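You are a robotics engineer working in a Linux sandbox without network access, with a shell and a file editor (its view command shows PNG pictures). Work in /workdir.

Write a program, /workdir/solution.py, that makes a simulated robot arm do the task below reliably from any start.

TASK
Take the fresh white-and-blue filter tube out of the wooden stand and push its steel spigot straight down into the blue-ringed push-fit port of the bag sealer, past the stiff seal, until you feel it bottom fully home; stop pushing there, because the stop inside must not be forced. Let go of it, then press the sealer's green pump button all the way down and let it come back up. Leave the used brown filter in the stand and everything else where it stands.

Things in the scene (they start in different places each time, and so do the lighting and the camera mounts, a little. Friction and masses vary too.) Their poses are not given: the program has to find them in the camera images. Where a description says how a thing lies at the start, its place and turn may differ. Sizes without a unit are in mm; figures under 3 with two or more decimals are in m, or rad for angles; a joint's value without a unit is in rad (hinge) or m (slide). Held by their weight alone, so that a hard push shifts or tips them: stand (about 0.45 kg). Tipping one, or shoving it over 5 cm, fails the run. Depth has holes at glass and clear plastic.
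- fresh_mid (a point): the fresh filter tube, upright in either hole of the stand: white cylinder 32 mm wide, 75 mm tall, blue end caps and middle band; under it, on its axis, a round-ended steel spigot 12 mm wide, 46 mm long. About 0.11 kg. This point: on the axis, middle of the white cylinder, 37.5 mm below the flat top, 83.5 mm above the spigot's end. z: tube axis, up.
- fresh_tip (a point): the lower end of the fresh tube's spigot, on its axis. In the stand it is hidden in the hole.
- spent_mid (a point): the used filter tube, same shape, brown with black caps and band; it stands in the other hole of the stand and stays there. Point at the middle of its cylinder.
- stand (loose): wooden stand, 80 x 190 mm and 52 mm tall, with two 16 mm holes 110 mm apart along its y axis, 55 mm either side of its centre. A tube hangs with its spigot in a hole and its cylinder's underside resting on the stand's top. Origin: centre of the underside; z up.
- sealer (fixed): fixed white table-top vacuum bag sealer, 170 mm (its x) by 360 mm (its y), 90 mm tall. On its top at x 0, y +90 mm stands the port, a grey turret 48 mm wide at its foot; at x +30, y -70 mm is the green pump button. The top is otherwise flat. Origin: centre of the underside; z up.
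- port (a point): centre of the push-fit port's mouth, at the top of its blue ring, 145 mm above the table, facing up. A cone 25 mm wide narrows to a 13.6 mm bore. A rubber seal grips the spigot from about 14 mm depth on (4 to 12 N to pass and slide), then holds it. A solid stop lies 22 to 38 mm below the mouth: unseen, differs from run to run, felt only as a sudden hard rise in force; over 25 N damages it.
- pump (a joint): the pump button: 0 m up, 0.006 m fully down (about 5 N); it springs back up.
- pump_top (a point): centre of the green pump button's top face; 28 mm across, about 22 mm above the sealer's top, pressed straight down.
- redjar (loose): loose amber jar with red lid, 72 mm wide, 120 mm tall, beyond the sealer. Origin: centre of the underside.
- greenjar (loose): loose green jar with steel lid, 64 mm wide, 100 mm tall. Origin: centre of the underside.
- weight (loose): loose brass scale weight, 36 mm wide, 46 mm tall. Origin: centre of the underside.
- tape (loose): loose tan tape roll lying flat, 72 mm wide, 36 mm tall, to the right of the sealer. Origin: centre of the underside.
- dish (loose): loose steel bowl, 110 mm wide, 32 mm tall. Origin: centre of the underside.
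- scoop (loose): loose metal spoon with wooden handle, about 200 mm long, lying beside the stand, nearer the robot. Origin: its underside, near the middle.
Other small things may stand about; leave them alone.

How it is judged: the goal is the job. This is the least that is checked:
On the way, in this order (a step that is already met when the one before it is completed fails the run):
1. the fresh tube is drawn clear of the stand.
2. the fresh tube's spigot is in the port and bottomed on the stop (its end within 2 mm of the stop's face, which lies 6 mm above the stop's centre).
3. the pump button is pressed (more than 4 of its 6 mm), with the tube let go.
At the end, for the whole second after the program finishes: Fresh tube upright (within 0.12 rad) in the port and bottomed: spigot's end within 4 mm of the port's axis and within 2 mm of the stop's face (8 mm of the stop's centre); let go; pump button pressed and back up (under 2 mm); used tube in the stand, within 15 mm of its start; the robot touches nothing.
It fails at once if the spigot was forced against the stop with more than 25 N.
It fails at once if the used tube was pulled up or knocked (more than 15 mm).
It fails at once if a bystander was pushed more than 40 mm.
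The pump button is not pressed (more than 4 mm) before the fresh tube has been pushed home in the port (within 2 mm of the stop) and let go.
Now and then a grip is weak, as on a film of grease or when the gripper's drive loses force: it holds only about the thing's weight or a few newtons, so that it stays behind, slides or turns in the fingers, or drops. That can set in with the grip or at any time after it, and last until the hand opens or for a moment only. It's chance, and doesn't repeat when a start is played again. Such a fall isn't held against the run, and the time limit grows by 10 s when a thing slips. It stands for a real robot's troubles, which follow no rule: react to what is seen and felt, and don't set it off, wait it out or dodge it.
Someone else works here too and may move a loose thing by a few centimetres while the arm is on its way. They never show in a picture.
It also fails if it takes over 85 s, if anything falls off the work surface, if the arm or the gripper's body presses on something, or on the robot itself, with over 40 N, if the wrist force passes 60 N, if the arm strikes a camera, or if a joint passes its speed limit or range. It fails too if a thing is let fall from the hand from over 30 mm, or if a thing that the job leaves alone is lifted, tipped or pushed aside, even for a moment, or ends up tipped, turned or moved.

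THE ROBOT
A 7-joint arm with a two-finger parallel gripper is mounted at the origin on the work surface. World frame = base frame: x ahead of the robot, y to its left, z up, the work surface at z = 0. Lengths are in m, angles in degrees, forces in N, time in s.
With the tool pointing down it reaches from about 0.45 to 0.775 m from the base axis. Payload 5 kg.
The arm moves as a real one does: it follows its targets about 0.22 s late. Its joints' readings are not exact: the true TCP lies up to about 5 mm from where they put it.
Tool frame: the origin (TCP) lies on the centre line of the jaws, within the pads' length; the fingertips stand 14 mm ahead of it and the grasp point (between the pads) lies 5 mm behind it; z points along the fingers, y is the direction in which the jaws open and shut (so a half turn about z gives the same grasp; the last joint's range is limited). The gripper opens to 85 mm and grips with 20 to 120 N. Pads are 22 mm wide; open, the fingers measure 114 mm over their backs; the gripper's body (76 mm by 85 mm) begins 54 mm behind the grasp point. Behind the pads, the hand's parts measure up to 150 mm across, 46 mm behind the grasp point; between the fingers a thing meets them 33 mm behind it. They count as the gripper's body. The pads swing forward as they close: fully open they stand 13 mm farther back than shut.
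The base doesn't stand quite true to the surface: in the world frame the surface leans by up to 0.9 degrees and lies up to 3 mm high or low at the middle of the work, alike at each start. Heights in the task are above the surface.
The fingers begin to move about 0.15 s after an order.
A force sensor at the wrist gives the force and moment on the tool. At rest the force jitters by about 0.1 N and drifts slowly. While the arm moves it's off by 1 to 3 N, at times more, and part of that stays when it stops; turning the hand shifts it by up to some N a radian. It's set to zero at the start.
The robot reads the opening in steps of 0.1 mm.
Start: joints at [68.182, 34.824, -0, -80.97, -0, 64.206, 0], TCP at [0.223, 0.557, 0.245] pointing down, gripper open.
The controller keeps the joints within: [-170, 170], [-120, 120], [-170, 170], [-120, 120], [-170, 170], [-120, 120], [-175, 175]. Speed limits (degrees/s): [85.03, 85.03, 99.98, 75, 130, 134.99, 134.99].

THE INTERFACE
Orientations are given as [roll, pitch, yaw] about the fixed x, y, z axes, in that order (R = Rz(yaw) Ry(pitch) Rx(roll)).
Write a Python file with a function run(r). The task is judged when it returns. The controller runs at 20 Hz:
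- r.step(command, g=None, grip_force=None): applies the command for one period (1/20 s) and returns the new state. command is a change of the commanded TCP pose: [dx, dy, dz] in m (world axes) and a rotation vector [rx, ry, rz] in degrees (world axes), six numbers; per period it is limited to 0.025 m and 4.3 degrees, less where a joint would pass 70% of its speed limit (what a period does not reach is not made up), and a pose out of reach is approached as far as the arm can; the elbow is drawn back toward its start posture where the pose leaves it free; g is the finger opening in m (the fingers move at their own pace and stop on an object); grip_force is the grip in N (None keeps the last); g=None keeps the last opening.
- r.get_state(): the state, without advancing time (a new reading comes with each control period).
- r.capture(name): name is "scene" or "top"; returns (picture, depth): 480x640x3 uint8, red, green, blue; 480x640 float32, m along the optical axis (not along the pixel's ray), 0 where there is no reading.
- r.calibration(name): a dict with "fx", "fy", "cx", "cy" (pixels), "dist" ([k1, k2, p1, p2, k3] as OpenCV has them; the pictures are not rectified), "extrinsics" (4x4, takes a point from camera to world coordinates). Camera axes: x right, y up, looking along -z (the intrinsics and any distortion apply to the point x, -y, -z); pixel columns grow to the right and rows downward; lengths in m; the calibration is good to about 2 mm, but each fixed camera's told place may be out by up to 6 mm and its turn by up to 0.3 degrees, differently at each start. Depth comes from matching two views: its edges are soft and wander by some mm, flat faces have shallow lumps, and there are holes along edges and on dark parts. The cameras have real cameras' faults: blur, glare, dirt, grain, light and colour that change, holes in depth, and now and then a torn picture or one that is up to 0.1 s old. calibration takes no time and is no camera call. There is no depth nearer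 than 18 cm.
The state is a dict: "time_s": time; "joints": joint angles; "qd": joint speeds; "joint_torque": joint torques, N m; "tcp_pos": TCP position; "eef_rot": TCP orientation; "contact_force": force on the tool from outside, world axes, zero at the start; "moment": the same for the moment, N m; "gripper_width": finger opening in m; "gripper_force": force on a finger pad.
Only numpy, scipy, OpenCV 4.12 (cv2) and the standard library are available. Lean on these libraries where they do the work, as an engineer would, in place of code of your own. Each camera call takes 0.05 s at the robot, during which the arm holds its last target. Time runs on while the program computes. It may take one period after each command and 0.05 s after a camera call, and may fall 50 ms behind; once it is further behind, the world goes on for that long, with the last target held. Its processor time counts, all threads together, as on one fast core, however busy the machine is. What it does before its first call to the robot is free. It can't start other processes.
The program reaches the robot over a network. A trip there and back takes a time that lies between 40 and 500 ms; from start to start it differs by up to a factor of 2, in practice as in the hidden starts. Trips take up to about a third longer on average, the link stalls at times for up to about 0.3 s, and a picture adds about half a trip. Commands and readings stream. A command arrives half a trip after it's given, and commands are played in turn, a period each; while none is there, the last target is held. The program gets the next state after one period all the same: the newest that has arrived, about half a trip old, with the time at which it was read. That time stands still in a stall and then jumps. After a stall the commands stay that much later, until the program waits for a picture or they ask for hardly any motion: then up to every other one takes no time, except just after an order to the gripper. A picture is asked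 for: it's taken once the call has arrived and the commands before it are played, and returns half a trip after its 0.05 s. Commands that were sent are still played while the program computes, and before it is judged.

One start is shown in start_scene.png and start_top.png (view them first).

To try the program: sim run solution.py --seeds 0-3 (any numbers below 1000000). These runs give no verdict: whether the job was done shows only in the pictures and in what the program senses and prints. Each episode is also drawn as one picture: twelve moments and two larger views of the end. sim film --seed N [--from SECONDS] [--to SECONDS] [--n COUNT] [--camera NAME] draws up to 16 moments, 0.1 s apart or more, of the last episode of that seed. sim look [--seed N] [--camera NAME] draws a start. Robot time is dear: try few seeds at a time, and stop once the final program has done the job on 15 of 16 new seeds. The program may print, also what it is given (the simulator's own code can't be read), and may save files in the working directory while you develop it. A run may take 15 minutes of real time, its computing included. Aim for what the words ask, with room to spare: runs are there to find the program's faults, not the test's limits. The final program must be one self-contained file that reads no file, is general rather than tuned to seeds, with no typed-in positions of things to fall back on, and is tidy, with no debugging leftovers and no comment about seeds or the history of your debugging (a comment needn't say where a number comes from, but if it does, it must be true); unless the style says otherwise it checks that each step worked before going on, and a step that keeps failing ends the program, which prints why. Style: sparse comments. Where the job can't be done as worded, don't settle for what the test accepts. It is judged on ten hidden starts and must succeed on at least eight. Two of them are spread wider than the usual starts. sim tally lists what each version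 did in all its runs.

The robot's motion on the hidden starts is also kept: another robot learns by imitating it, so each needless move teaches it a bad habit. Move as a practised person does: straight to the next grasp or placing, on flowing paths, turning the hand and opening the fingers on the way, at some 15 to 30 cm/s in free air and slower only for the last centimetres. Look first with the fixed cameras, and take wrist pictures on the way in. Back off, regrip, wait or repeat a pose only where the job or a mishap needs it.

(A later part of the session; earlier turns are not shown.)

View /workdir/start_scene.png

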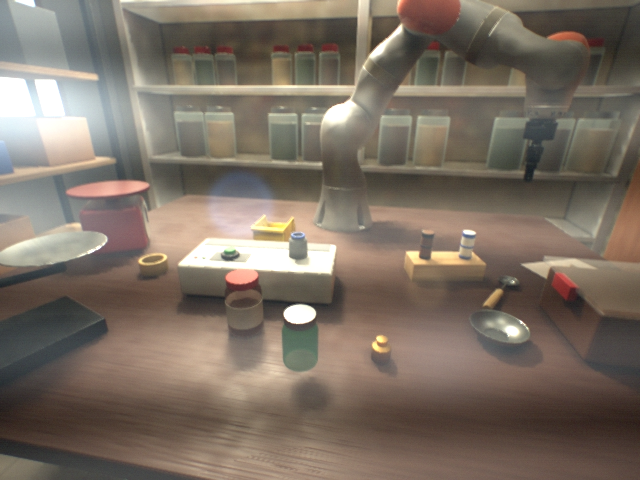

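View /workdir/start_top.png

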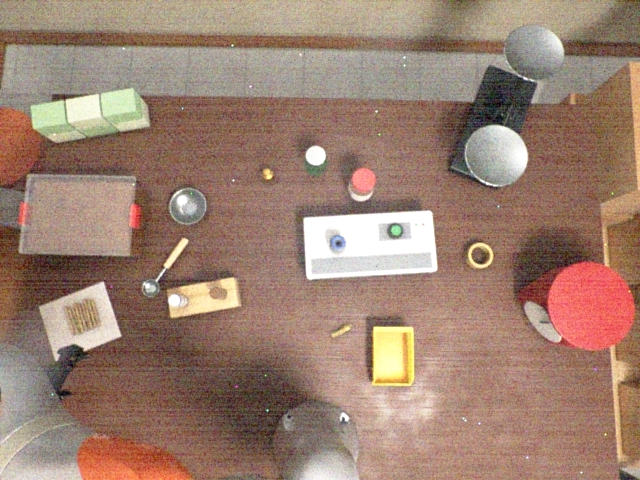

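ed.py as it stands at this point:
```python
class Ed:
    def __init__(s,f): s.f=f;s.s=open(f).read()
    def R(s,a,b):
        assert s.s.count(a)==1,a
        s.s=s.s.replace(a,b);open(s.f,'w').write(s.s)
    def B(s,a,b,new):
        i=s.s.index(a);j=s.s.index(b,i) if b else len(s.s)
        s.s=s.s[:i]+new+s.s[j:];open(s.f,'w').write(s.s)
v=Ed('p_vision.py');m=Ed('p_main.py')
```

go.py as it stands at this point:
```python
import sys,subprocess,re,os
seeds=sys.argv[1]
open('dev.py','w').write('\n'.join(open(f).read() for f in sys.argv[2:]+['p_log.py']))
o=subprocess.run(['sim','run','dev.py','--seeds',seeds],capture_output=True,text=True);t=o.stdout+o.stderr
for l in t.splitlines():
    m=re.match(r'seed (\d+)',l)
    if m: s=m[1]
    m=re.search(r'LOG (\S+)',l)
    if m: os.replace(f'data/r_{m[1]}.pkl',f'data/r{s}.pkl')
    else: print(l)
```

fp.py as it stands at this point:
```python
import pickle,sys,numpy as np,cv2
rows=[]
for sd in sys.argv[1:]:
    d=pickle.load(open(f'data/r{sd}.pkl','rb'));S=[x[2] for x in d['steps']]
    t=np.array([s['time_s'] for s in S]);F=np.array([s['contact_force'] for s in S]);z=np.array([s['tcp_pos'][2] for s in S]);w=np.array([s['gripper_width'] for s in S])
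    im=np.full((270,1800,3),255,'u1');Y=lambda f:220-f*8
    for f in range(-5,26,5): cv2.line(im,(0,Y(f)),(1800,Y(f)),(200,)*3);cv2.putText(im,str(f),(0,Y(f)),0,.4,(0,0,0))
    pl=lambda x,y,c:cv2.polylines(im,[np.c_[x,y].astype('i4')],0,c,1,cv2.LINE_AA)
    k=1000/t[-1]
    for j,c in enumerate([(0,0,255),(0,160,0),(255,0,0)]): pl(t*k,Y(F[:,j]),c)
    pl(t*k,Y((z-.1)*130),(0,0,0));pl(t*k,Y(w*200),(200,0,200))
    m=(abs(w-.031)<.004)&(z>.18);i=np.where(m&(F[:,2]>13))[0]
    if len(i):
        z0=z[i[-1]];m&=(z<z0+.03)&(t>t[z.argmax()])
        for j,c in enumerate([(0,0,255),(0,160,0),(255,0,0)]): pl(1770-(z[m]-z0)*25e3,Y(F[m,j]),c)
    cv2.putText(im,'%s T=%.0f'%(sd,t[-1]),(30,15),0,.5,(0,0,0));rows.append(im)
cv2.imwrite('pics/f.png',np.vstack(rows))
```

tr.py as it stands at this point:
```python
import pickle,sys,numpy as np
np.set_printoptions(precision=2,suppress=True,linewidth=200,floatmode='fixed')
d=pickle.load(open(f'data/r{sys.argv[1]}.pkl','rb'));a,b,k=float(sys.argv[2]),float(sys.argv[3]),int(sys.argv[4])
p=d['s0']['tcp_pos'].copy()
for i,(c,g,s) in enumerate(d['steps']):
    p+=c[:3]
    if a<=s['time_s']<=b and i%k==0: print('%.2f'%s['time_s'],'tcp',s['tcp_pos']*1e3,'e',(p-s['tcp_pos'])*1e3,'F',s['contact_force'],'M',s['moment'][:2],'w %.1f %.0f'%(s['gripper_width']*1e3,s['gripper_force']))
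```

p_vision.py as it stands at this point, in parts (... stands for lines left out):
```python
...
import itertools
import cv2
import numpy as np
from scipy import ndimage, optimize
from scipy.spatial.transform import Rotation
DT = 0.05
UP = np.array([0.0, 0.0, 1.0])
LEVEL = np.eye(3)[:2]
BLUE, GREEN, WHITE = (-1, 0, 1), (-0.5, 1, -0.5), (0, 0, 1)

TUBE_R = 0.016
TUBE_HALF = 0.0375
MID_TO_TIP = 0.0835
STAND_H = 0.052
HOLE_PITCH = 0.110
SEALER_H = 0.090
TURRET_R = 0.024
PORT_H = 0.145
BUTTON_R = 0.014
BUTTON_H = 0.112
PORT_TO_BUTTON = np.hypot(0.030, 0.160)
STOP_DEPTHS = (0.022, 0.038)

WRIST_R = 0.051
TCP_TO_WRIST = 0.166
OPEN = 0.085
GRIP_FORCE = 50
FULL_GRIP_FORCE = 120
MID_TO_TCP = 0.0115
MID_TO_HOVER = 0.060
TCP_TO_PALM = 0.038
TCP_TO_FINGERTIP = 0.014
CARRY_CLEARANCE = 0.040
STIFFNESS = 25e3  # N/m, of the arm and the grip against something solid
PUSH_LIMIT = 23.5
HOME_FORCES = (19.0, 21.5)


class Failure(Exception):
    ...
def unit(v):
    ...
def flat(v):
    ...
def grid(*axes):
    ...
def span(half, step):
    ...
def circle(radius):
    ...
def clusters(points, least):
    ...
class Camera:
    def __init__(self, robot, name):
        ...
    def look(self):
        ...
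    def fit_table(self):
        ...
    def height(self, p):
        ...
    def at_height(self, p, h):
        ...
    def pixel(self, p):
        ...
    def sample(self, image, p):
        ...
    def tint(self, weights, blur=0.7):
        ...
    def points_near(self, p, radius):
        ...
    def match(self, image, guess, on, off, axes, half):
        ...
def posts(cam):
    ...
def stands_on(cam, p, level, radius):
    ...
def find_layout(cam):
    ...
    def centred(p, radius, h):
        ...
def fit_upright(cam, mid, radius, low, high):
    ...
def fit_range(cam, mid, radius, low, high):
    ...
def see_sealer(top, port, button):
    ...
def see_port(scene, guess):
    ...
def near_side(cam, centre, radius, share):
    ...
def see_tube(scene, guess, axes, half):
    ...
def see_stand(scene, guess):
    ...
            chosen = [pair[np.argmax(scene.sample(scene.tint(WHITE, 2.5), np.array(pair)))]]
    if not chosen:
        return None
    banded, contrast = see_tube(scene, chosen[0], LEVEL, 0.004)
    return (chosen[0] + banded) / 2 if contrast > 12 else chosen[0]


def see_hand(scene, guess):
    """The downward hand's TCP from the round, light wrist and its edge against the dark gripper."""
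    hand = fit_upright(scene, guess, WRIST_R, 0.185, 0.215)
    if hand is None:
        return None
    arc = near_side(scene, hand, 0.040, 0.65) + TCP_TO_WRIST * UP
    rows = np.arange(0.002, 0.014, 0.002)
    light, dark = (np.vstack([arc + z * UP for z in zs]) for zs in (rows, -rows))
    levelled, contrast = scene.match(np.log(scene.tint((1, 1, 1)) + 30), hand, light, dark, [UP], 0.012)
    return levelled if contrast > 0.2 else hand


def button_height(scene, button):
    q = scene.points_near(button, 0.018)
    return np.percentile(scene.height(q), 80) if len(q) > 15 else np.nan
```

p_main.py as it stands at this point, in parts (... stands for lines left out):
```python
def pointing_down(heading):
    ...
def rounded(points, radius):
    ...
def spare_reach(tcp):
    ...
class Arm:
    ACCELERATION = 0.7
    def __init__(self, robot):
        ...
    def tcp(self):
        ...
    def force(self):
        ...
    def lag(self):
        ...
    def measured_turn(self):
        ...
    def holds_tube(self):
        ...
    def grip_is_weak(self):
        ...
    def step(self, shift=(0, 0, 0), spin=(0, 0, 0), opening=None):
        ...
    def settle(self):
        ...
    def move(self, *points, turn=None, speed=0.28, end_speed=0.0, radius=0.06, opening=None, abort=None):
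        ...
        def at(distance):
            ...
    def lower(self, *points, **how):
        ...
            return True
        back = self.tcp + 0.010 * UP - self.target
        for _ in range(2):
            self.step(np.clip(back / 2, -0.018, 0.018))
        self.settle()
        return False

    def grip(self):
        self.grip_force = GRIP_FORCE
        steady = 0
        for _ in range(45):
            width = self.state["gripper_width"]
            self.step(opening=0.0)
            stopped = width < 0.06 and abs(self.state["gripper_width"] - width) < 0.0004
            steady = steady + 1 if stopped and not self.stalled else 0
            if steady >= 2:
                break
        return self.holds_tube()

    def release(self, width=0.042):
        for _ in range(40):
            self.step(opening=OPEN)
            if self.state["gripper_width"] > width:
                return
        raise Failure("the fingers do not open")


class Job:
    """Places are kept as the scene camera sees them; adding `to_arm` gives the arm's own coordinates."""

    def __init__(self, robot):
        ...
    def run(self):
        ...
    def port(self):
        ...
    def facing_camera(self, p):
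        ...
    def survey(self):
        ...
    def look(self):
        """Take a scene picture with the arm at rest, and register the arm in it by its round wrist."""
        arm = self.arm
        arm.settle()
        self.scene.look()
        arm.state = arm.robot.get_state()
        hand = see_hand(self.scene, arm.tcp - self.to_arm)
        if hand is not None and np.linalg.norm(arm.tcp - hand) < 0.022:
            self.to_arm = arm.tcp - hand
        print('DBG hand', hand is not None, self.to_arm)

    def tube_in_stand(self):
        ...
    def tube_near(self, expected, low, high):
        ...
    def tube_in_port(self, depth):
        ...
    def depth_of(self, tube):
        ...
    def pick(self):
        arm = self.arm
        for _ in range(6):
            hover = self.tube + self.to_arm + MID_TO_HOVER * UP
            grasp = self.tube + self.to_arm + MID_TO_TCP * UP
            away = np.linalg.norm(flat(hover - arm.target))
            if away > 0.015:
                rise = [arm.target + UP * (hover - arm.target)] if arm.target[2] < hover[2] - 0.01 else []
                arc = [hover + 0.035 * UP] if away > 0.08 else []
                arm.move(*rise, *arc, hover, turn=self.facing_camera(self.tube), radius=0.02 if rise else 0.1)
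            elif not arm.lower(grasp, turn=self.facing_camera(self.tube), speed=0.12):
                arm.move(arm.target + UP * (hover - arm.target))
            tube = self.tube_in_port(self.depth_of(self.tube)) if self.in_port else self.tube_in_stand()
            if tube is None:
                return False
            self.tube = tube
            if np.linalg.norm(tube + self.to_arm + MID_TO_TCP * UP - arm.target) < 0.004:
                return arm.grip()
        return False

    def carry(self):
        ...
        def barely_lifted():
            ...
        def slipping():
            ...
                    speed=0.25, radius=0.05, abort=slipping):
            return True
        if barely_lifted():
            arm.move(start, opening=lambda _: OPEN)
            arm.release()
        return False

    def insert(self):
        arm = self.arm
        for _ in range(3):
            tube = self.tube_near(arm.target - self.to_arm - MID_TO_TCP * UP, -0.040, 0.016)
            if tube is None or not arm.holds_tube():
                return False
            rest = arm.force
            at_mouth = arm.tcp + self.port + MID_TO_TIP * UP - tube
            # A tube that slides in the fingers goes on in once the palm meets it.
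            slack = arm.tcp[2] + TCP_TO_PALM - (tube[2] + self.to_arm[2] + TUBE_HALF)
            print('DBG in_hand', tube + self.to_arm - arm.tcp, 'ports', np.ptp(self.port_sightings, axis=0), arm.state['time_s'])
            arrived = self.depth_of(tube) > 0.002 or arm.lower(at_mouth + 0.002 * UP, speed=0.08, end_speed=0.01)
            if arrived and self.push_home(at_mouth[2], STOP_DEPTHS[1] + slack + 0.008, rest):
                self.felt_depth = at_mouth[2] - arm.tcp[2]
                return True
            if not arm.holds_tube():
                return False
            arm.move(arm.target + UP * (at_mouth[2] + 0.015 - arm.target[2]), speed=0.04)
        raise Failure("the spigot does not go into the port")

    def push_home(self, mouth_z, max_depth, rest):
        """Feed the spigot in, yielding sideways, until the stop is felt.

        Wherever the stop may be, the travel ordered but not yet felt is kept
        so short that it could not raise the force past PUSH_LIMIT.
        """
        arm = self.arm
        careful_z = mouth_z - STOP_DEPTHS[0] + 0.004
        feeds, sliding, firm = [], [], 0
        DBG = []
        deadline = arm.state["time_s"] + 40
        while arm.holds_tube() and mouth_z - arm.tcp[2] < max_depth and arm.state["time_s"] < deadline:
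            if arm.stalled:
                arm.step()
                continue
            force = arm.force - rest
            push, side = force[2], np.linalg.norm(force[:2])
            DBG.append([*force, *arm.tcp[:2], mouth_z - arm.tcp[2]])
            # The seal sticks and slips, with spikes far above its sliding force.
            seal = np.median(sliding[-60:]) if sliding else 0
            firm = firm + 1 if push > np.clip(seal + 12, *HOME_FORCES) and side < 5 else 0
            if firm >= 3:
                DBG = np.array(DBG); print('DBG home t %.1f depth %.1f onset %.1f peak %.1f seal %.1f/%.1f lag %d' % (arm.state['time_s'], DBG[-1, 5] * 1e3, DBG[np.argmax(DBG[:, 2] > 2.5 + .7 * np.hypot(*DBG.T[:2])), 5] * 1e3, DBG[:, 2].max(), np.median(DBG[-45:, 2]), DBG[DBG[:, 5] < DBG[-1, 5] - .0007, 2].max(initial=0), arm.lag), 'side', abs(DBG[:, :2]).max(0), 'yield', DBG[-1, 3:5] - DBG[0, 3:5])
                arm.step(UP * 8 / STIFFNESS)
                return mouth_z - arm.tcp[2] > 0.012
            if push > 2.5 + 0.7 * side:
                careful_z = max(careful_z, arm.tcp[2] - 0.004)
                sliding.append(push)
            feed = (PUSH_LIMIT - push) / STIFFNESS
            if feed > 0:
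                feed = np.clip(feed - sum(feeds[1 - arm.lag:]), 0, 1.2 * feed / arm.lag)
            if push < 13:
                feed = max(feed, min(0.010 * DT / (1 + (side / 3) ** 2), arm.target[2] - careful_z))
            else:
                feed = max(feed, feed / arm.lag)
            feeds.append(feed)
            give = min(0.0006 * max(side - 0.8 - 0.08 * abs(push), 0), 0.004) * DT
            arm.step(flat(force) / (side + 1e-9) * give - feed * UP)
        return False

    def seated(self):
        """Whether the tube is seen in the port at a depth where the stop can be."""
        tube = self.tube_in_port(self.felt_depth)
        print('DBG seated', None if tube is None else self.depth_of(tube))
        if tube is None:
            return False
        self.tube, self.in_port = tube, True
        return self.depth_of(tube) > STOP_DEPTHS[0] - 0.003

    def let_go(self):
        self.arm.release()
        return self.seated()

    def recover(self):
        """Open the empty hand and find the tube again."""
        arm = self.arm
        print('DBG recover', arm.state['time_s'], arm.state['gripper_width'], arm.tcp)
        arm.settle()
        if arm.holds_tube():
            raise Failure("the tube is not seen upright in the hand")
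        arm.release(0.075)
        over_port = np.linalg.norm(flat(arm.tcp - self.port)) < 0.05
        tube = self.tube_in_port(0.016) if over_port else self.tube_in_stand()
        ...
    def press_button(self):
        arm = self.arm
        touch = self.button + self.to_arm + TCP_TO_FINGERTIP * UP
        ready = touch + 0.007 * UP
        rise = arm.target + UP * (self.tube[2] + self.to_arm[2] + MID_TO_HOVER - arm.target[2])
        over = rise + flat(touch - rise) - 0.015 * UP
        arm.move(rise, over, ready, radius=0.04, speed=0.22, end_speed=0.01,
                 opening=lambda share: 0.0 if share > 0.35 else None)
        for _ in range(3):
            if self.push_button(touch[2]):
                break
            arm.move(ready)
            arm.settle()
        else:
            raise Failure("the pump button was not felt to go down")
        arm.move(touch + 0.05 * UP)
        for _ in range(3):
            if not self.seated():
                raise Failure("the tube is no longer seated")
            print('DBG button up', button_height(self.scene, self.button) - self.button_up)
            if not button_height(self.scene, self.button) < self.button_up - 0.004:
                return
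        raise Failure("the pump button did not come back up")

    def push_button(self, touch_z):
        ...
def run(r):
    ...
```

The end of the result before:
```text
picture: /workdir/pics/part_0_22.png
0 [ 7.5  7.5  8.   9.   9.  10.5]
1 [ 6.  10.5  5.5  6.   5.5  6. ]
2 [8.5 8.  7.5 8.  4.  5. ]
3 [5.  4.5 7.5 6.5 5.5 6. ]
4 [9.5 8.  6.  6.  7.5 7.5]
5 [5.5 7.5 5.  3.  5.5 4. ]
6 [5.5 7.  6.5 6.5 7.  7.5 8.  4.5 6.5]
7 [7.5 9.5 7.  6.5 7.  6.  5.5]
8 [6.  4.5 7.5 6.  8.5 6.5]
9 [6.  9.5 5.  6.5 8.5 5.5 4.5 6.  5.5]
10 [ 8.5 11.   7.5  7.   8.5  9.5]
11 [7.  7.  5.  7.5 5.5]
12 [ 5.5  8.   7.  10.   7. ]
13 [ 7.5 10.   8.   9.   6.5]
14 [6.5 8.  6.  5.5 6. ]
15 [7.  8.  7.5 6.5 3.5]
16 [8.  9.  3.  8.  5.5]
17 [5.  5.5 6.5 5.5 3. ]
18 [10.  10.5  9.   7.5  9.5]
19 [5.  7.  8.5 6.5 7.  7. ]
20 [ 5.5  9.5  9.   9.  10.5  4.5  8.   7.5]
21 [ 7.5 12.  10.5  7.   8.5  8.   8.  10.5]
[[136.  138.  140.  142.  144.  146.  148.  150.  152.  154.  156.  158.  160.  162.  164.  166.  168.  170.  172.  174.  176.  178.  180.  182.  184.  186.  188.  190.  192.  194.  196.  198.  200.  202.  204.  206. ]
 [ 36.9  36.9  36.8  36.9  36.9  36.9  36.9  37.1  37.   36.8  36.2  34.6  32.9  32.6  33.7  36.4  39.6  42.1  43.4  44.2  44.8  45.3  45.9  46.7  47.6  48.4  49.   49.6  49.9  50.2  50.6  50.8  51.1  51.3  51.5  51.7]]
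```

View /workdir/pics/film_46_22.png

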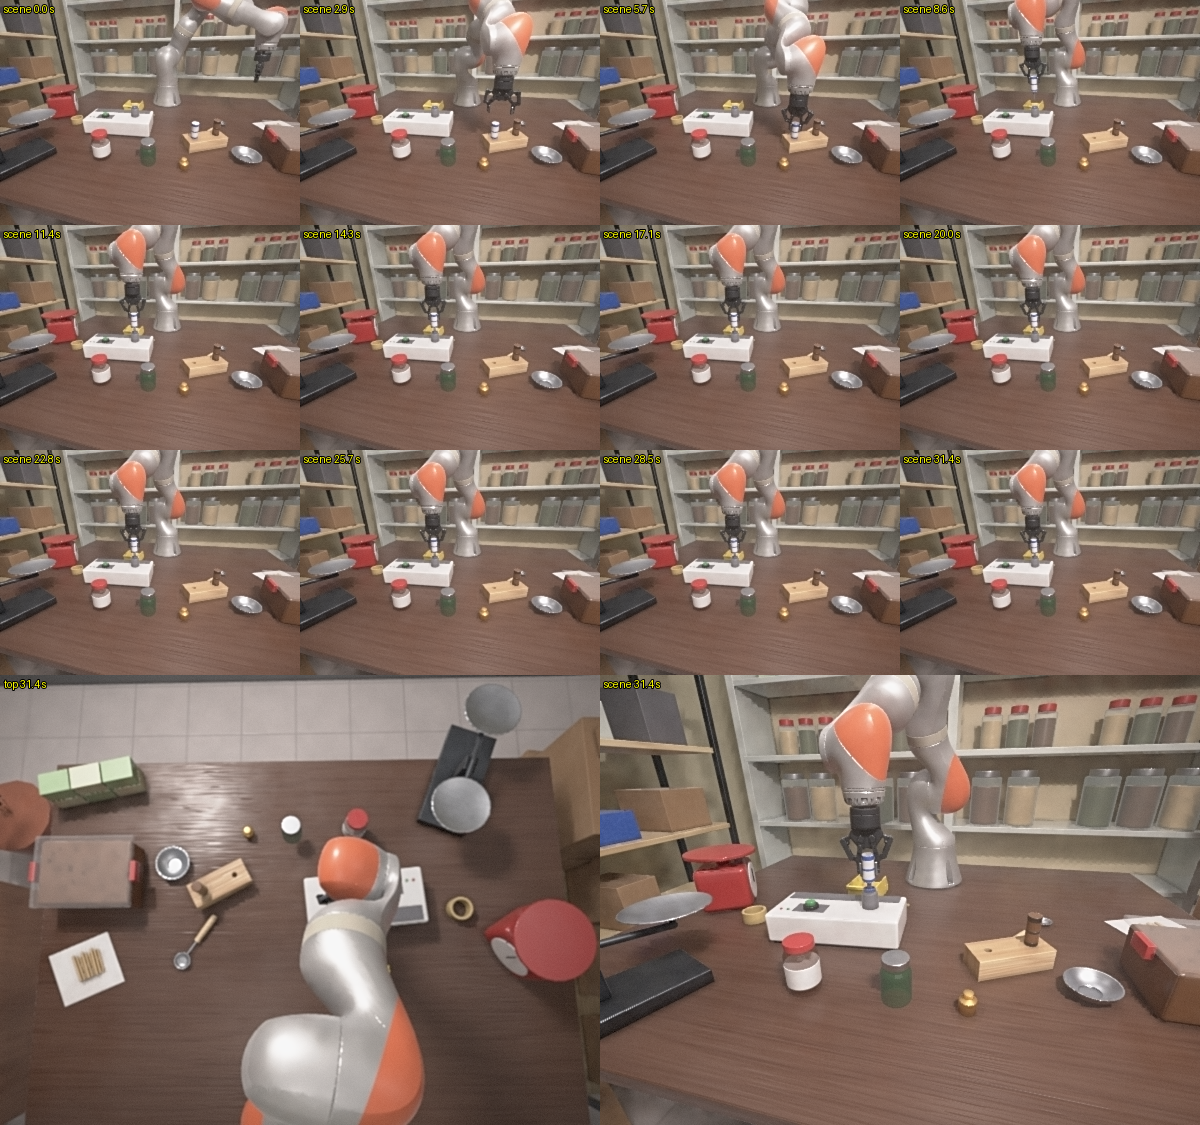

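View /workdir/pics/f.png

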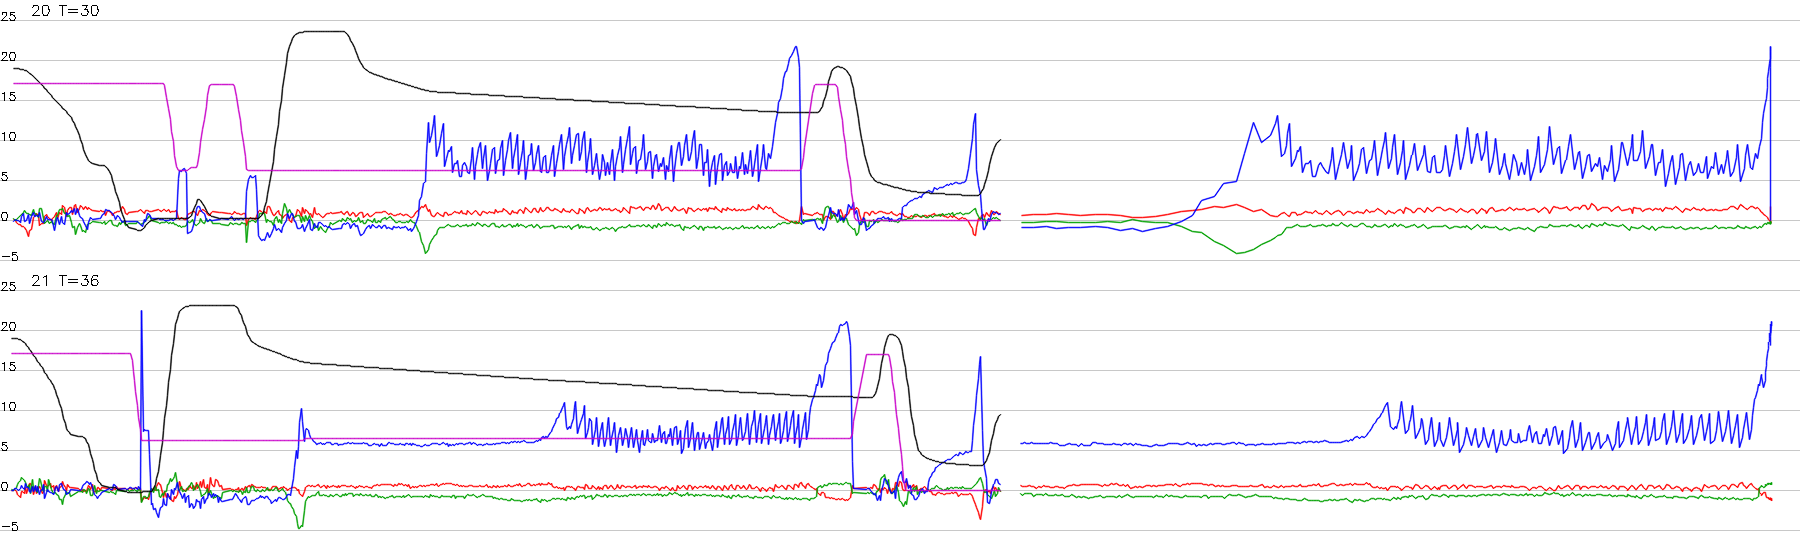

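```bash
cd /workdir; python3 - <<'E'
from ed import *
v.B('def see_hand','def button_height','''def see_hand(scene, guess):
    """The downward hand's TCP, from the round wrist and its taper towards the gripper."""
    hand = fit_upright(scene, guess, WRIST_R, 0.185, 0.215)
    if hand is None:
        return None
    q = scene.points_near(hand + 0.175 * UP, 0.07) - hand
    radius = np.hypot(q[:, 0], q[:, 1])
    near = q @ unit(flat(scene.pos - hand)) > 0.75 * radius
    if near.sum() < 150:
        return None
    shifts = span(0.012, 0.0005)
    misfit = abs(radius[near] - np.interp(q[near, 2] - shifts[:, None], *WRIST_OUTLINE))
    return hand + UP * shifts[np.minimum(misfit, 0.004).mean(1).argmin()]


''')
v.R("TCP_TO_WRIST = 0.166\n","WRIST_OUTLINE = ((0.155, 0.161, 0.170, 0.188, 0.206),  # height above the TCP\n                 (0.037, 0.033, 0.042, 0.049, 0.052))  # radius\n")
v.R("MID_TO_TCP = 0.0115","MID_TO_TCP = 0.013")
v.R("TCP_TO_PALM = 0.038\n","")
v.R("MID_TO_TIP = 0.0835\n","MID_TO_TIP = 0.0835\nTUBE_WEIGHT = 1.1\n")
m.R("            self.to_arm = arm.tcp - hand\n","            self.to_arm = self.to_arm + (arm.tcp - hand - self.to_arm) * [1, 1, 0.6]\n")
m.B("    def grip(self)","    def release",'''    def grip(self):
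        """Close on the tube, gently at the last, rising a little as the pads swing forward."""
        self.grip_force = GRIP_FORCE
        for _ in range(40):
            self.empty_force = self.force
            self.step(opening=0.038)
            if self.state["gripper_width"] < 0.070:
                break
        for opening in np.linspace(0.036, 0.029, 6):
            self.step(opening=opening)
        for _ in range(25):
            self.step(0.0001 * UP, opening=0.0)
            if self.state["gripper_force"] > 0.8 * GRIP_FORCE:
                return self.holds_tube()
        self.release()
        return False

''')
m.B("    def insert","    def seated",'''    def insert(self):
        arm = self.arm
        for _ in range(4):
            tube = self.tube_near(arm.target - self.to_arm - MID_TO_TCP * UP, -0.040, 0.016)
            if tube is None or not arm.holds_tube():
                return False
            print('DBG in_hand', tube + self.to_arm - arm.tcp, 'port', tube - self.port, arm.state['time_s'])
            at_mouth = arm.tcp + self.port + MID_TO_TIP * UP - tube
            entered = self.depth_of(tube) > 0.002
            rest = arm.empty_force - TUBE_WEIGHT * UP if entered else arm.force
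            outcome = "blocked"
            if entered or arm.lower(at_mouth + 0.002 * UP, speed=0.08, end_speed=0.01):
                outcome = self.push_home(at_mouth[2], rest)
            print('DBG', outcome, arm.state['time_s'])
            if outcome == "home":
                self.felt_depth = at_mouth[2] - arm.tcp[2]
                return True
            if not arm.holds_tube():
                return False
            if outcome == "slipped":
                arm.release(0.034)
                arm.move(arm.target + 0.005 * UP)
                if not arm.grip():
                    return False
            else:
                arm.move(arm.target + UP * (at_mouth[2] + 0.015 - arm.target[2]), speed=0.04)
        raise Failure("the spigot does not go home in the port")

    def push_home(self, mouth_z, rest):
        """Feed the spigot in, yielding sideways, until it is "home", "slipped" or "blocked".

        Wherever the stop may be, the travel ordered but not yet felt is kept
        so short that it could not raise the force past PUSH_LIMIT.
        """
        arm = self.arm
        careful_z = mouth_z - STOP_DEPTHS[0] + 0.004
        check_depth = max(mouth_z - arm.tcp[2] + 0.006, STOP_DEPTHS[0] - 0.001)
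        feeds, sliding, firm = [], [], 0
        DBG = []
        while arm.holds_tube() and len(feeds) * DT < 30:
            if arm.stalled:
                arm.step()
                continue
            depth = mouth_z - arm.tcp[2]
            force = arm.force - rest
            push, side = force[2], np.linalg.norm(force[:2])
            DBG.append([*force, *arm.tcp[:2], depth])

            # The seal sticks and slips, with spikes far above its sliding force.
            seal = np.median(sliding[-60:]) if sliding else 0
            firm = firm + 1 if push > np.clip(seal + 12, *HOME_FORCES) and side < 6 else 0
            if firm >= 3:
                DBG = np.array(DBG); print('DBG home depth %.1f onset %.1f peak %.1f seal %.1f/%.1f lag %d' % (DBG[-1, 5] * 1e3, DBG[np.argmax(DBG[:, 2] > 2.5 + .7 * np.hypot(*DBG.T[:2])), 5] * 1e3, DBG[:, 2].max(), seal, DBG[DBG[:, 5] < DBG[-1, 5] - .0007, 2].max(initial=0), arm.lag), 'side', abs(DBG[:, :2]).max(0), 'yield', DBG[-1, 3:5] - DBG[0, 3:5])
                arm.step(UP * 8 / STIFFNESS)
                return "home" if depth > 0.012 else "blocked"
            if depth > STOP_DEPTHS[1] + 0.008:
                break
            if depth > check_depth and push < 15:
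                check_depth += 0.006
                tube = self.tube_in_port(depth)
                print('DBG check', depth, None if tube is None else depth - self.depth_of(tube))
                if tube is not None and self.depth_of(tube) < depth - 0.0035:
                    return "slipped" if self.depth_of(tube) > 0.011 else "blocked"
                continue

            if push > 2.5 + 0.7 * side:
                careful_z = max(careful_z, arm.tcp[2] - 0.004)
                sliding.append(push)
            room = (PUSH_LIMIT - push) / STIFFNESS
            feed = min(1.2 * room / arm.lag, max(room - sum(feeds[1 - arm.lag:]), 0))
            if push < 13:
                feed = max(feed, min(0.010 * DT / (1 + (side / 3) ** 2), arm.target[2] - careful_z))
            feeds.append(feed)
            give = min(0.0006 * max(side - 0.8 - 0.08 * abs(push), 0), 0.004) * DT
            arm.step(flat(force) / (side + 1e-9) * give - feed * UP)
        return "blocked"

''')
m.R('''            if np.linalg.norm(tube + self.to_arm + MID_TO_TCP * UP - arm.target) < 0.004:
''','''            miss = tube + self.to_arm + MID_TO_TCP * UP - arm.target
            if np.linalg.norm(flat(miss)) < 0.004 and abs(miss[2]) < 0.005:
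''')
m.R("ready = touch + 0.007","ready = touch + 0.008")
E
i=21; for md in seal fall; do echo "MODE='$md'" > p_mode.py; python3 go.py $i p_vision.py p_main.py p_mode.py p_fault.py | grep -v -e 'DBG near'; i=$((i+1)); done; python3 go.py 23 p_vision.py p_main.py p_mode.py p_fault.py | grep -v -e 'DBG near' -e 'DBG hand'; python3 fp.py 21 22 23
```

```text
seed 21: ran (36.47 s, 0.12 s of it while the program computed)
  peaks (forces smoothed over 0.04 s; joint_speed as a share of its limit): {'wrist_N': 22.04, 'joint_speed': 0.35}
  printed:
    DBG survey [0.3793 0.2558 0.0907] [ 0.5762 -0.0701  0.1475] [ 0.5681 -0.2311  0.1142] True ['port', 'button', 'tubes'] ['port', 'button', 'tubes']
    DBG hand True [ 0.0092 -0.0006 -0.0008]
    DBG standing [-0.0003  0.0007 -0.    ]
    DBG hand True [ 0.0088 -0.0008 -0.0017]
    DBG standing [ 0.0009 -0.0006  0.    ]
    DBG hand True [ 0.0065  0.0006 -0.0023]
    DBG in_hand [ 0.0001  0.0012 -0.0145] port [0.0023 0.     0.1226] 8.0833
    FAULT seal 10.5333
    DBG hand True [ 0.0072  0.0001 -0.0023]
    DBG check 0.02100410802363567 0.005301368491268693
    DBG slipped 13.7
    DBG hand True [ 0.0069 -0.0001 -0.002 ]
    DBG in_hand [ 0.0006  0.0003 -0.0131] port [ 0.0004 -0.0007  0.068 ] 15.025
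    DBG hand True [ 0.0069  0.0006 -0.0023]
    DBG check 0.021637642618345887 0.005614637008371642
    DBG slipped 17.5417
    DBG hand True [ 0.0068  0.0003 -0.002 ]
    DBG in_hand [ 0.0011  0.0006 -0.0115] port [ 0.001  -0.0008  0.068 ] 18.8667
    DBG hand True [ 0.007  -0.0001 -0.0023]
    DBG check 0.02154971099398123 0.00010283123913937264
    DBG hand True [ 0.0072  0.0003 -0.0017]
    DBG check 0.02751941442453923 -0.0003540148345562155
    DBG home depth 30.9 onset 15.4 peak 22.4 seal 9.7/11.5 lag 7 side [2.1163 1.3446] yield [ 0.0005 -0.    ]
    DBG home 28.7667
    DBG hand True [ 0.0067  0.0003 -0.0014]
    DBG seated 0.030548635448390066
    DBG button -0.003070762040747646 4.303803787503804 -0.44529083138225156 34.05
    DBG hand True [ 0.0048  0.0015 -0.0014]
    DBG seated 0.030253288314191024
    DBG button up 0.0006559865402725601
    Done: the tube is home and the pump button was pressed.
seed 21 drawn, picture: /workdir/pics/film_47_21.png
1 run
seed 22: ran (49.74 s, 0.1 s of it while the program computed)
  peaks (forces smoothed over 0.04 s; joint_speed as a share of its limit): {'wrist_N': 21.33, 'joint_speed': 0.33}
  printed:
    DBG survey [0.6137 0.2168 0.0917] [ 0.5161 -0.0987  0.147 ] [ 0.5619 -0.252   0.1143] True ['port', 'button', 'tubes'] ['port', 'button', 'tubes']
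    DBG hand True [ 0.0051 -0.0051  0.0033]
    DBG standing [-0.0002 -0.0003  0.    ]
    DBG hand True [ 0.0053 -0.0055  0.0021]
    DBG standing [0.0004 0.0001 0.    ]
    DBG hand True [ 0.0023 -0.0059  0.0018]
    DBG in_hand [-0.002   0.0007 -0.016 ] port [0.001  0.0011 0.1208] 9.4083
    FAULT fall 10.4083
    DBG hand True [ 0.0029 -0.0056  0.0012]
    DBG check 0.021013268761245818 0.0009959061993984053
    DBG hand True [ 0.0024 -0.0048  0.0003]
    DBG hand True [ 0.0023 -0.0061  0.    ]
    DBG check 0.027038782948555523 0.006667101011450183
    DBG slipped 17.9833
    DBG hand True [ 0.0029 -0.0055  0.0003]
    DBG hand True [ 0.0022 -0.0053  0.0003]
    DBG in_hand [-0.0132 -0.0032 -0.0511] port [-0.0113 -0.0045  0.0275] 19.7167
    DBG blocked 19.7167
    DBG hand True [ 0.0023 -0.0059  0.0015]
    DBG in_hand [ 0.0001  0.0005 -0.0145] port [ 0.002  -0.0002  0.1337] 22.075
    DBG hand True [ 0.0023 -0.005   0.0006]
    DBG check 0.022147188492994435 0.000987570010398453
    DBG hand True [ 0.0027 -0.0055  0.0012]
    DBG check 0.027006696488596382 0.0008596290394013995
    DBG home depth 28.4 onset 17.9 peak 22.1 seal 14.7/19.0 lag 9 side [1.3037 2.2988] yield [-0.0005 -0.0003]
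    DBG home 41.175
    DBG hand True [ 0.0025 -0.0047  0.0006]
    DBG seated 0.027146501564896147
    DBG button -0.005300715070655604 4.041134199724344 -0.16283756872298444 47.15
    DBG hand True [ 0.0028 -0.0087  0.0018]
    DBG seated 0.026845110628491736
    DBG button up 0.0013420415460577706
    Done: the tube is home and the pump button was pressed.
seed 22 drawn, picture: /workdir/pics/film_48_22.png
1 run
seed 23: ran (42.64 s)
  peaks (forces smoothed over 0.04 s; joint_speed as a share of its limit): {'wrist_N': 21.71, 'joint_speed': 0.41}
  printed:
    DBG survey [0.4011 0.201  0.0889] [ 0.5687 -0.062   0.1459] [ 0.5616 -0.2263  0.113 ] True ['port', 'button', 'tubes'] ['port', 'button', 'tubes']
    DBG standing [-0.      0.0015 -0.    ]
    DBG standing [-0.0002 -0.0015 -0.    ]
    DBG in_hand [-0.0017 -0.0024 -0.0124] port [ 0.     -0.0004  0.1225] 7.6833
    FAULT fall 8.5833
    DBG check 0.021008413881357657 0.004420337056938034
    DBG slipped 16.575
    DBG in_hand [-0.009  -0.0051 -0.0464] port [-0.0073 -0.0026  0.0321] 18.0417
    DBG blocked 18.0417
    DBG in_hand [ 0.0002 -0.0017 -0.0113] port [0.0016 0.0008 0.1328] 20.1833
    DBG check 0.021054409263778107 6.682401920979353e-05
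    DBG check 0.02717197279916972 -0.0004488950298342509
    DBG check 0.033003327863833254 -8.944210898378935e-05
    DBG home depth 36.7 onset 15.6 peak 22.5 seal 9.0/13.1 lag 6 side [3.66   1.5809] yield [ 0.0008 -0.0007]
    DBG home 34.9583
    DBG seated 0.03617691581355767
    DBG button -0.005039895859845281 3.8644166860669795 -0.13456593165532232 40.2417
    DBG seated 0.03603742845185107
    DBG button up -0.000598766448505178
    Done: the tube is home and the pump button was pressed.
seed 23 drawn, picture: /workdir/pics/film_49_23.png
1 run
```

View /workdir/pics/f.png

```bash
cd /workdir; python3 tr.py 21 13.6 16 2; python3 tr.py 21 4 5.2 1
```

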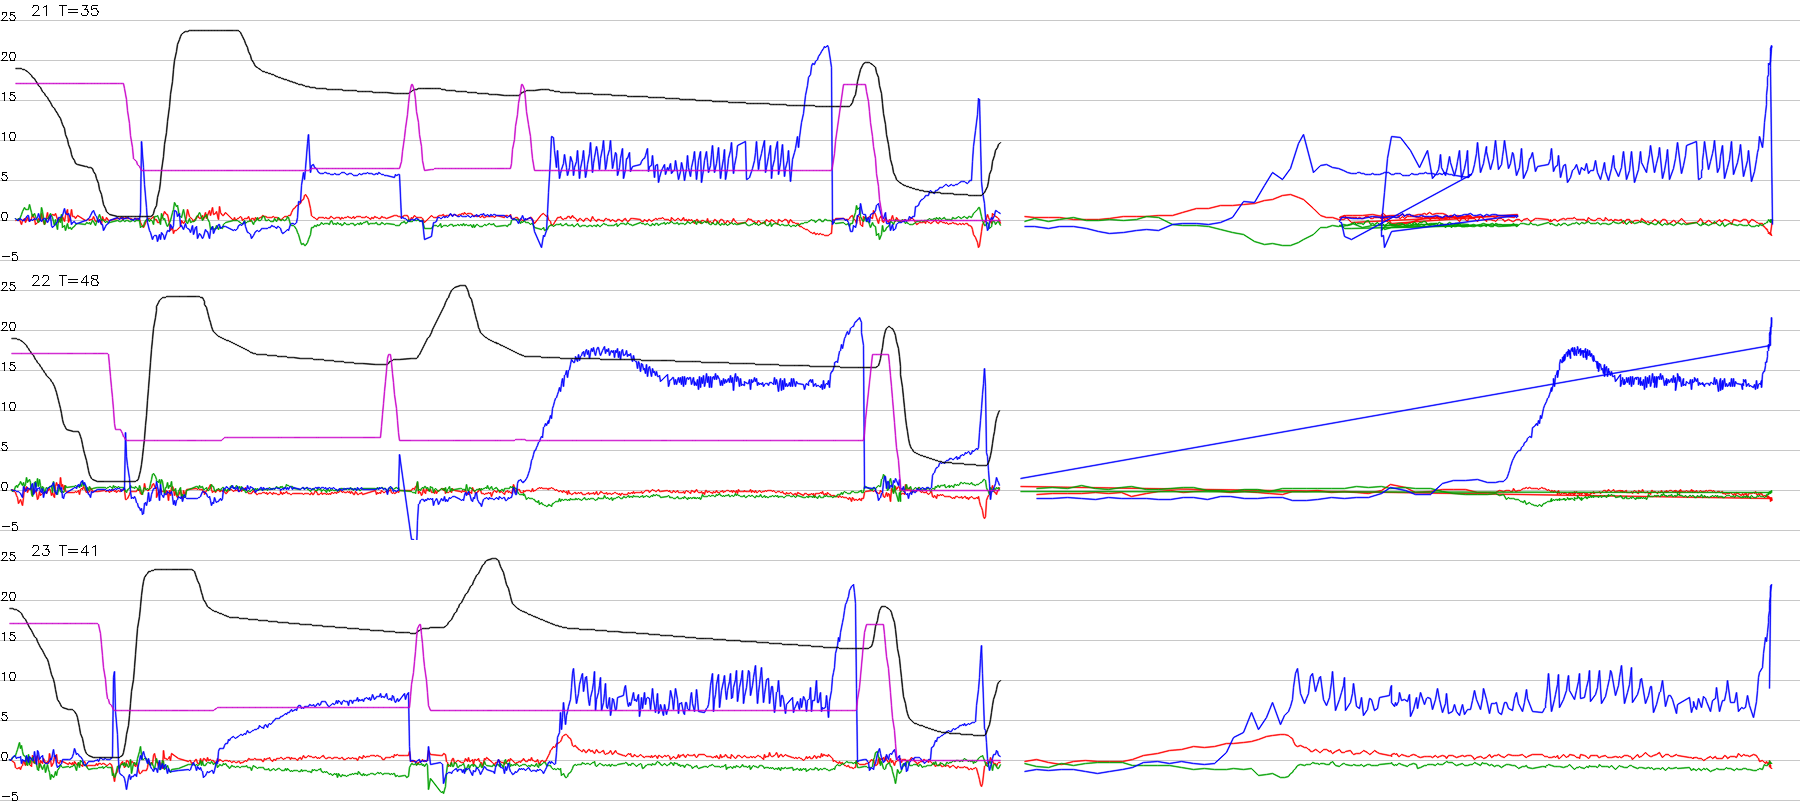

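```text
13.76 tcp [581.99 -71.47 221.66] e [-0.16  0.06 -0.37] F [ 0.57 -0.58  5.36] M [-0.15 -0.04] w 31.9 3
13.85 tcp [581.99 -71.47 221.58] e [-0.16  0.06 -0.29] F [ 0.60 -0.72  5.59] M [-0.15 -0.03] w 31.9 3
13.95 tcp [581.99 -71.48 221.54] e [-0.17  0.07 -0.26] F [ 0.38 -0.70  5.69] M [-0.17 -0.03] w 31.9 3
14.05 tcp [581.84 -71.41 221.33] e [-0.02  0.00  1.71] F [ 0.41 -0.31  0.26] M [0.00 0.01] w 42.7 0
14.15 tcp [581.82 -71.40 221.29] e [ 0.00 -0.00  5.00] F [ 0.54 -0.39  0.17] M [0.00 0.01] w 57.5 0
14.26 tcp [581.79 -71.40 221.75] e [ 0.04 -0.01  4.53] F [ 0.32  0.01 -0.21] M [-0.01  0.00] w 72.8 0
14.36 tcp [581.82 -71.40 223.73] e [ 0.00 -0.00  2.56] F [ 0.37 -0.19  0.07] M [-0.00 -0.01] w 84.6 0
14.46 tcp [581.85 -71.41 225.18] e [-0.03  0.00  1.11] F [ 0.57  0.00 -0.04] M [-0.01  0.00] w 80.5 0
14.55 tcp [581.84 -71.40 225.80] e [-0.02  0.00  0.59] F [ 0.28 -0.05  0.17] M [-0.01  0.00] w 68.1 0
14.65 tcp [581.83 -71.40 226.09] e [-0.01 -0.00  0.50] F [ 0.35 -0.20 -0.06] M [-0.01  0.00] w 53.6 0
14.76 tcp [581.83 -71.40 226.24] e [-0.00  0.00  0.54] F [ 0.13 -0.10 -0.11] M [-0.00 -0.00] w 36.9 0
15.07 tcp [581.79 -71.48 226.63] e [ 0.03  0.08 -0.21] F [ 0.54 -1.11 -2.09] M [-0.29 -0.12] w 31.5 21
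15.17 tcp [581.83 -71.47 226.81] e [-0.01  0.06 -1.35] F [ 0.33 -0.67 -0.31] M [-0.19 -0.07] w 31.9 3
15.28 tcp [581.87 -71.48 226.76] e [-0.05  0.07 -2.29] F [ 0.50 -0.80  0.33] M [-0.20 -0.08] w 31.9 3
15.37 tcp [581.87 -71.45 226.33] e [-0.04  0.04 -2.21] F [ 0.55 -0.49  0.24] M [-0.19 -0.06] w 31.9 3
15.47 tcp [581.86 -71.45 225.51] e [-0.03  0.05 -1.38] F [ 0.66 -0.70  0.46] M [-0.17 -0.05] w 31.9 3
15.57 tcp [581.85 -71.45 224.79] e [-0.02  0.05 -0.72] F [ 0.58 -0.65  0.43] M [-0.17 -0.05] w 31.9 3
15.67 tcp [581.85 -71.45 224.43] e [-0.02  0.05 -0.66] F [ 0.62 -0.65  0.39] M [-0.18 -0.05] w 31.9 3
15.78 tcp [581.85 -71.46 224.24] e [-0.03  0.05 -0.77] F [ 0.57 -0.54  0.44] M [-0.18 -0.05] w 31.9 3
15.88 tcp [581.85 -71.46 224.05] e [-0.03  0.05 -0.80] F [ 0.71 -0.67  0.74] M [-0.17 -0.04] w 31.9 3
15.97 tcp [581.85 -71.46 223.82] e [-0.03  0.05 -0.76] F [ 0.61 -0.51  0.43] M [-0.18 -0.04] w 31.9 3
4.11 tcp [388.24 255.91 103.09] e [ 0.03  0.01 -0.15] F [ 0.16 -0.12  0.28] M [-0.00  0.00] w 85.4 0
4.16 tcp [388.25 255.92 103.04] e [ 0.02  0.01 -0.09] F [ 0.14 -0.19  0.02] M [0.01 0.01] w 85.4 0
4.20 tcp [388.26 255.92 103.01] e [ 0.01  0.01 -0.06] F [ 0.27 -0.16  0.13] M [0.01 0.00] w 85.4 0
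4.26 tcp [388.26 255.92 102.98] e [ 0.01 -0.00 -0.03] F [ 0.12 -0.11  0.25] M [0.00 0.01] w 85.4 0
4.31 tcp [388.26 255.92 102.97] e [ 0.01  0.00 -0.02] F [ 0.32 -0.06  0.11] M [0.01 0.01] w 85.4 0
4.35 tcp [388.27 255.92 102.96] e [ 0.00 -0.00 -0.01] F [ 0.21 -0.19  0.15] M [0.01 0.01] w 82.0 0
4.40 tcp [388.27 255.92 102.95] e [-0.00 -0.00 -0.01] F [ 0.26 -0.07  0.17] M [0.01 0.00] w 75.5 0
4.45 tcp [388.27 255.92 102.95] e [ 0.00 -0.00 -0.00] F [ 0.19 -0.09  0.35] M [0.01 0.01] w 68.6 0
4.51 tcp [388.27 255.92 102.95] e [ 0.00 -0.00 -0.00] F [ 0.23 -0.16  0.13] M [0.00 0.01] w 60.3 0
4.56 tcp [388.27 255.92 102.95] e [ 0.00 -0.00  0.00] F [ 0.20 -0.22  0.10] M [0.01 0.01] w 52.9 0
4.61 tcp [388.27 255.92 102.94] e [-0.00  0.00  0.00] F [ 0.11 -0.11  0.09] M [0.00 0.00] w 45.3 0
4.66 tcp [388.27 255.92 102.94] e [-0.00  0.00  0.00] F [ 0.06 -0.04 -0.06] M [0.00 0.00] w 38.6 0
4.71 tcp [388.27 255.92 102.94] e [0.00 0.00 0.00] F [ 0.23 -0.24  0.24] M [0.01 0.00] w 38.0 0
4.75 tcp [388.27 255.92 102.94] e [0.00 0.00 0.00] F [ 0.18 -0.07  0.12] M [-0.00  0.01] w 36.4 0
4.81 tcp [388.26 255.92 102.94] e [0.01 0.00 0.10] F [ 0.09 -0.06  0.18] M [0.01 0.00] w 34.7 0
4.86 tcp [388.27 255.92 102.94] e [0.00 0.00 0.20] F [ 0.24 -0.03  0.01] M [0.01 0.01] w 33.4 0
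4.90 tcp [388.28 255.94 102.95] e [-0.01 -0.01  0.30] F [-0.28 -0.89  0.93] M [-0.16  0.06] w 32.1 0
4.95 tcp [388.31 255.95 103.00] e [-0.04 -0.03  0.34] F [-0.58 -0.83  9.79] M [-0.17  0.25] w 31.2 35
5.01 tcp [388.32 255.95 103.08] e [-0.05 -0.02  0.36] F [-0.97 -0.83  6.53] M [-0.10  0.24] w 31.0 49
5.06 tcp [388.31 255.95 103.11] e [-0.04 -0.03  2.09] F [-0.68 -0.31  4.49] M [-0.03  0.15] w 31.0 49
5.11 tcp [388.30 255.95 103.13] e [-0.03 -0.03  5.56] F [-0.10  0.06  1.61] M [0.05 0.08] w 31.0 49
5.15 tcp [388.28 255.94 103.16] e [-0.01 -0.02 10.79] F [ 0.21  0.25 -0.32] M [0.05 0.01] w 31.0 49
```

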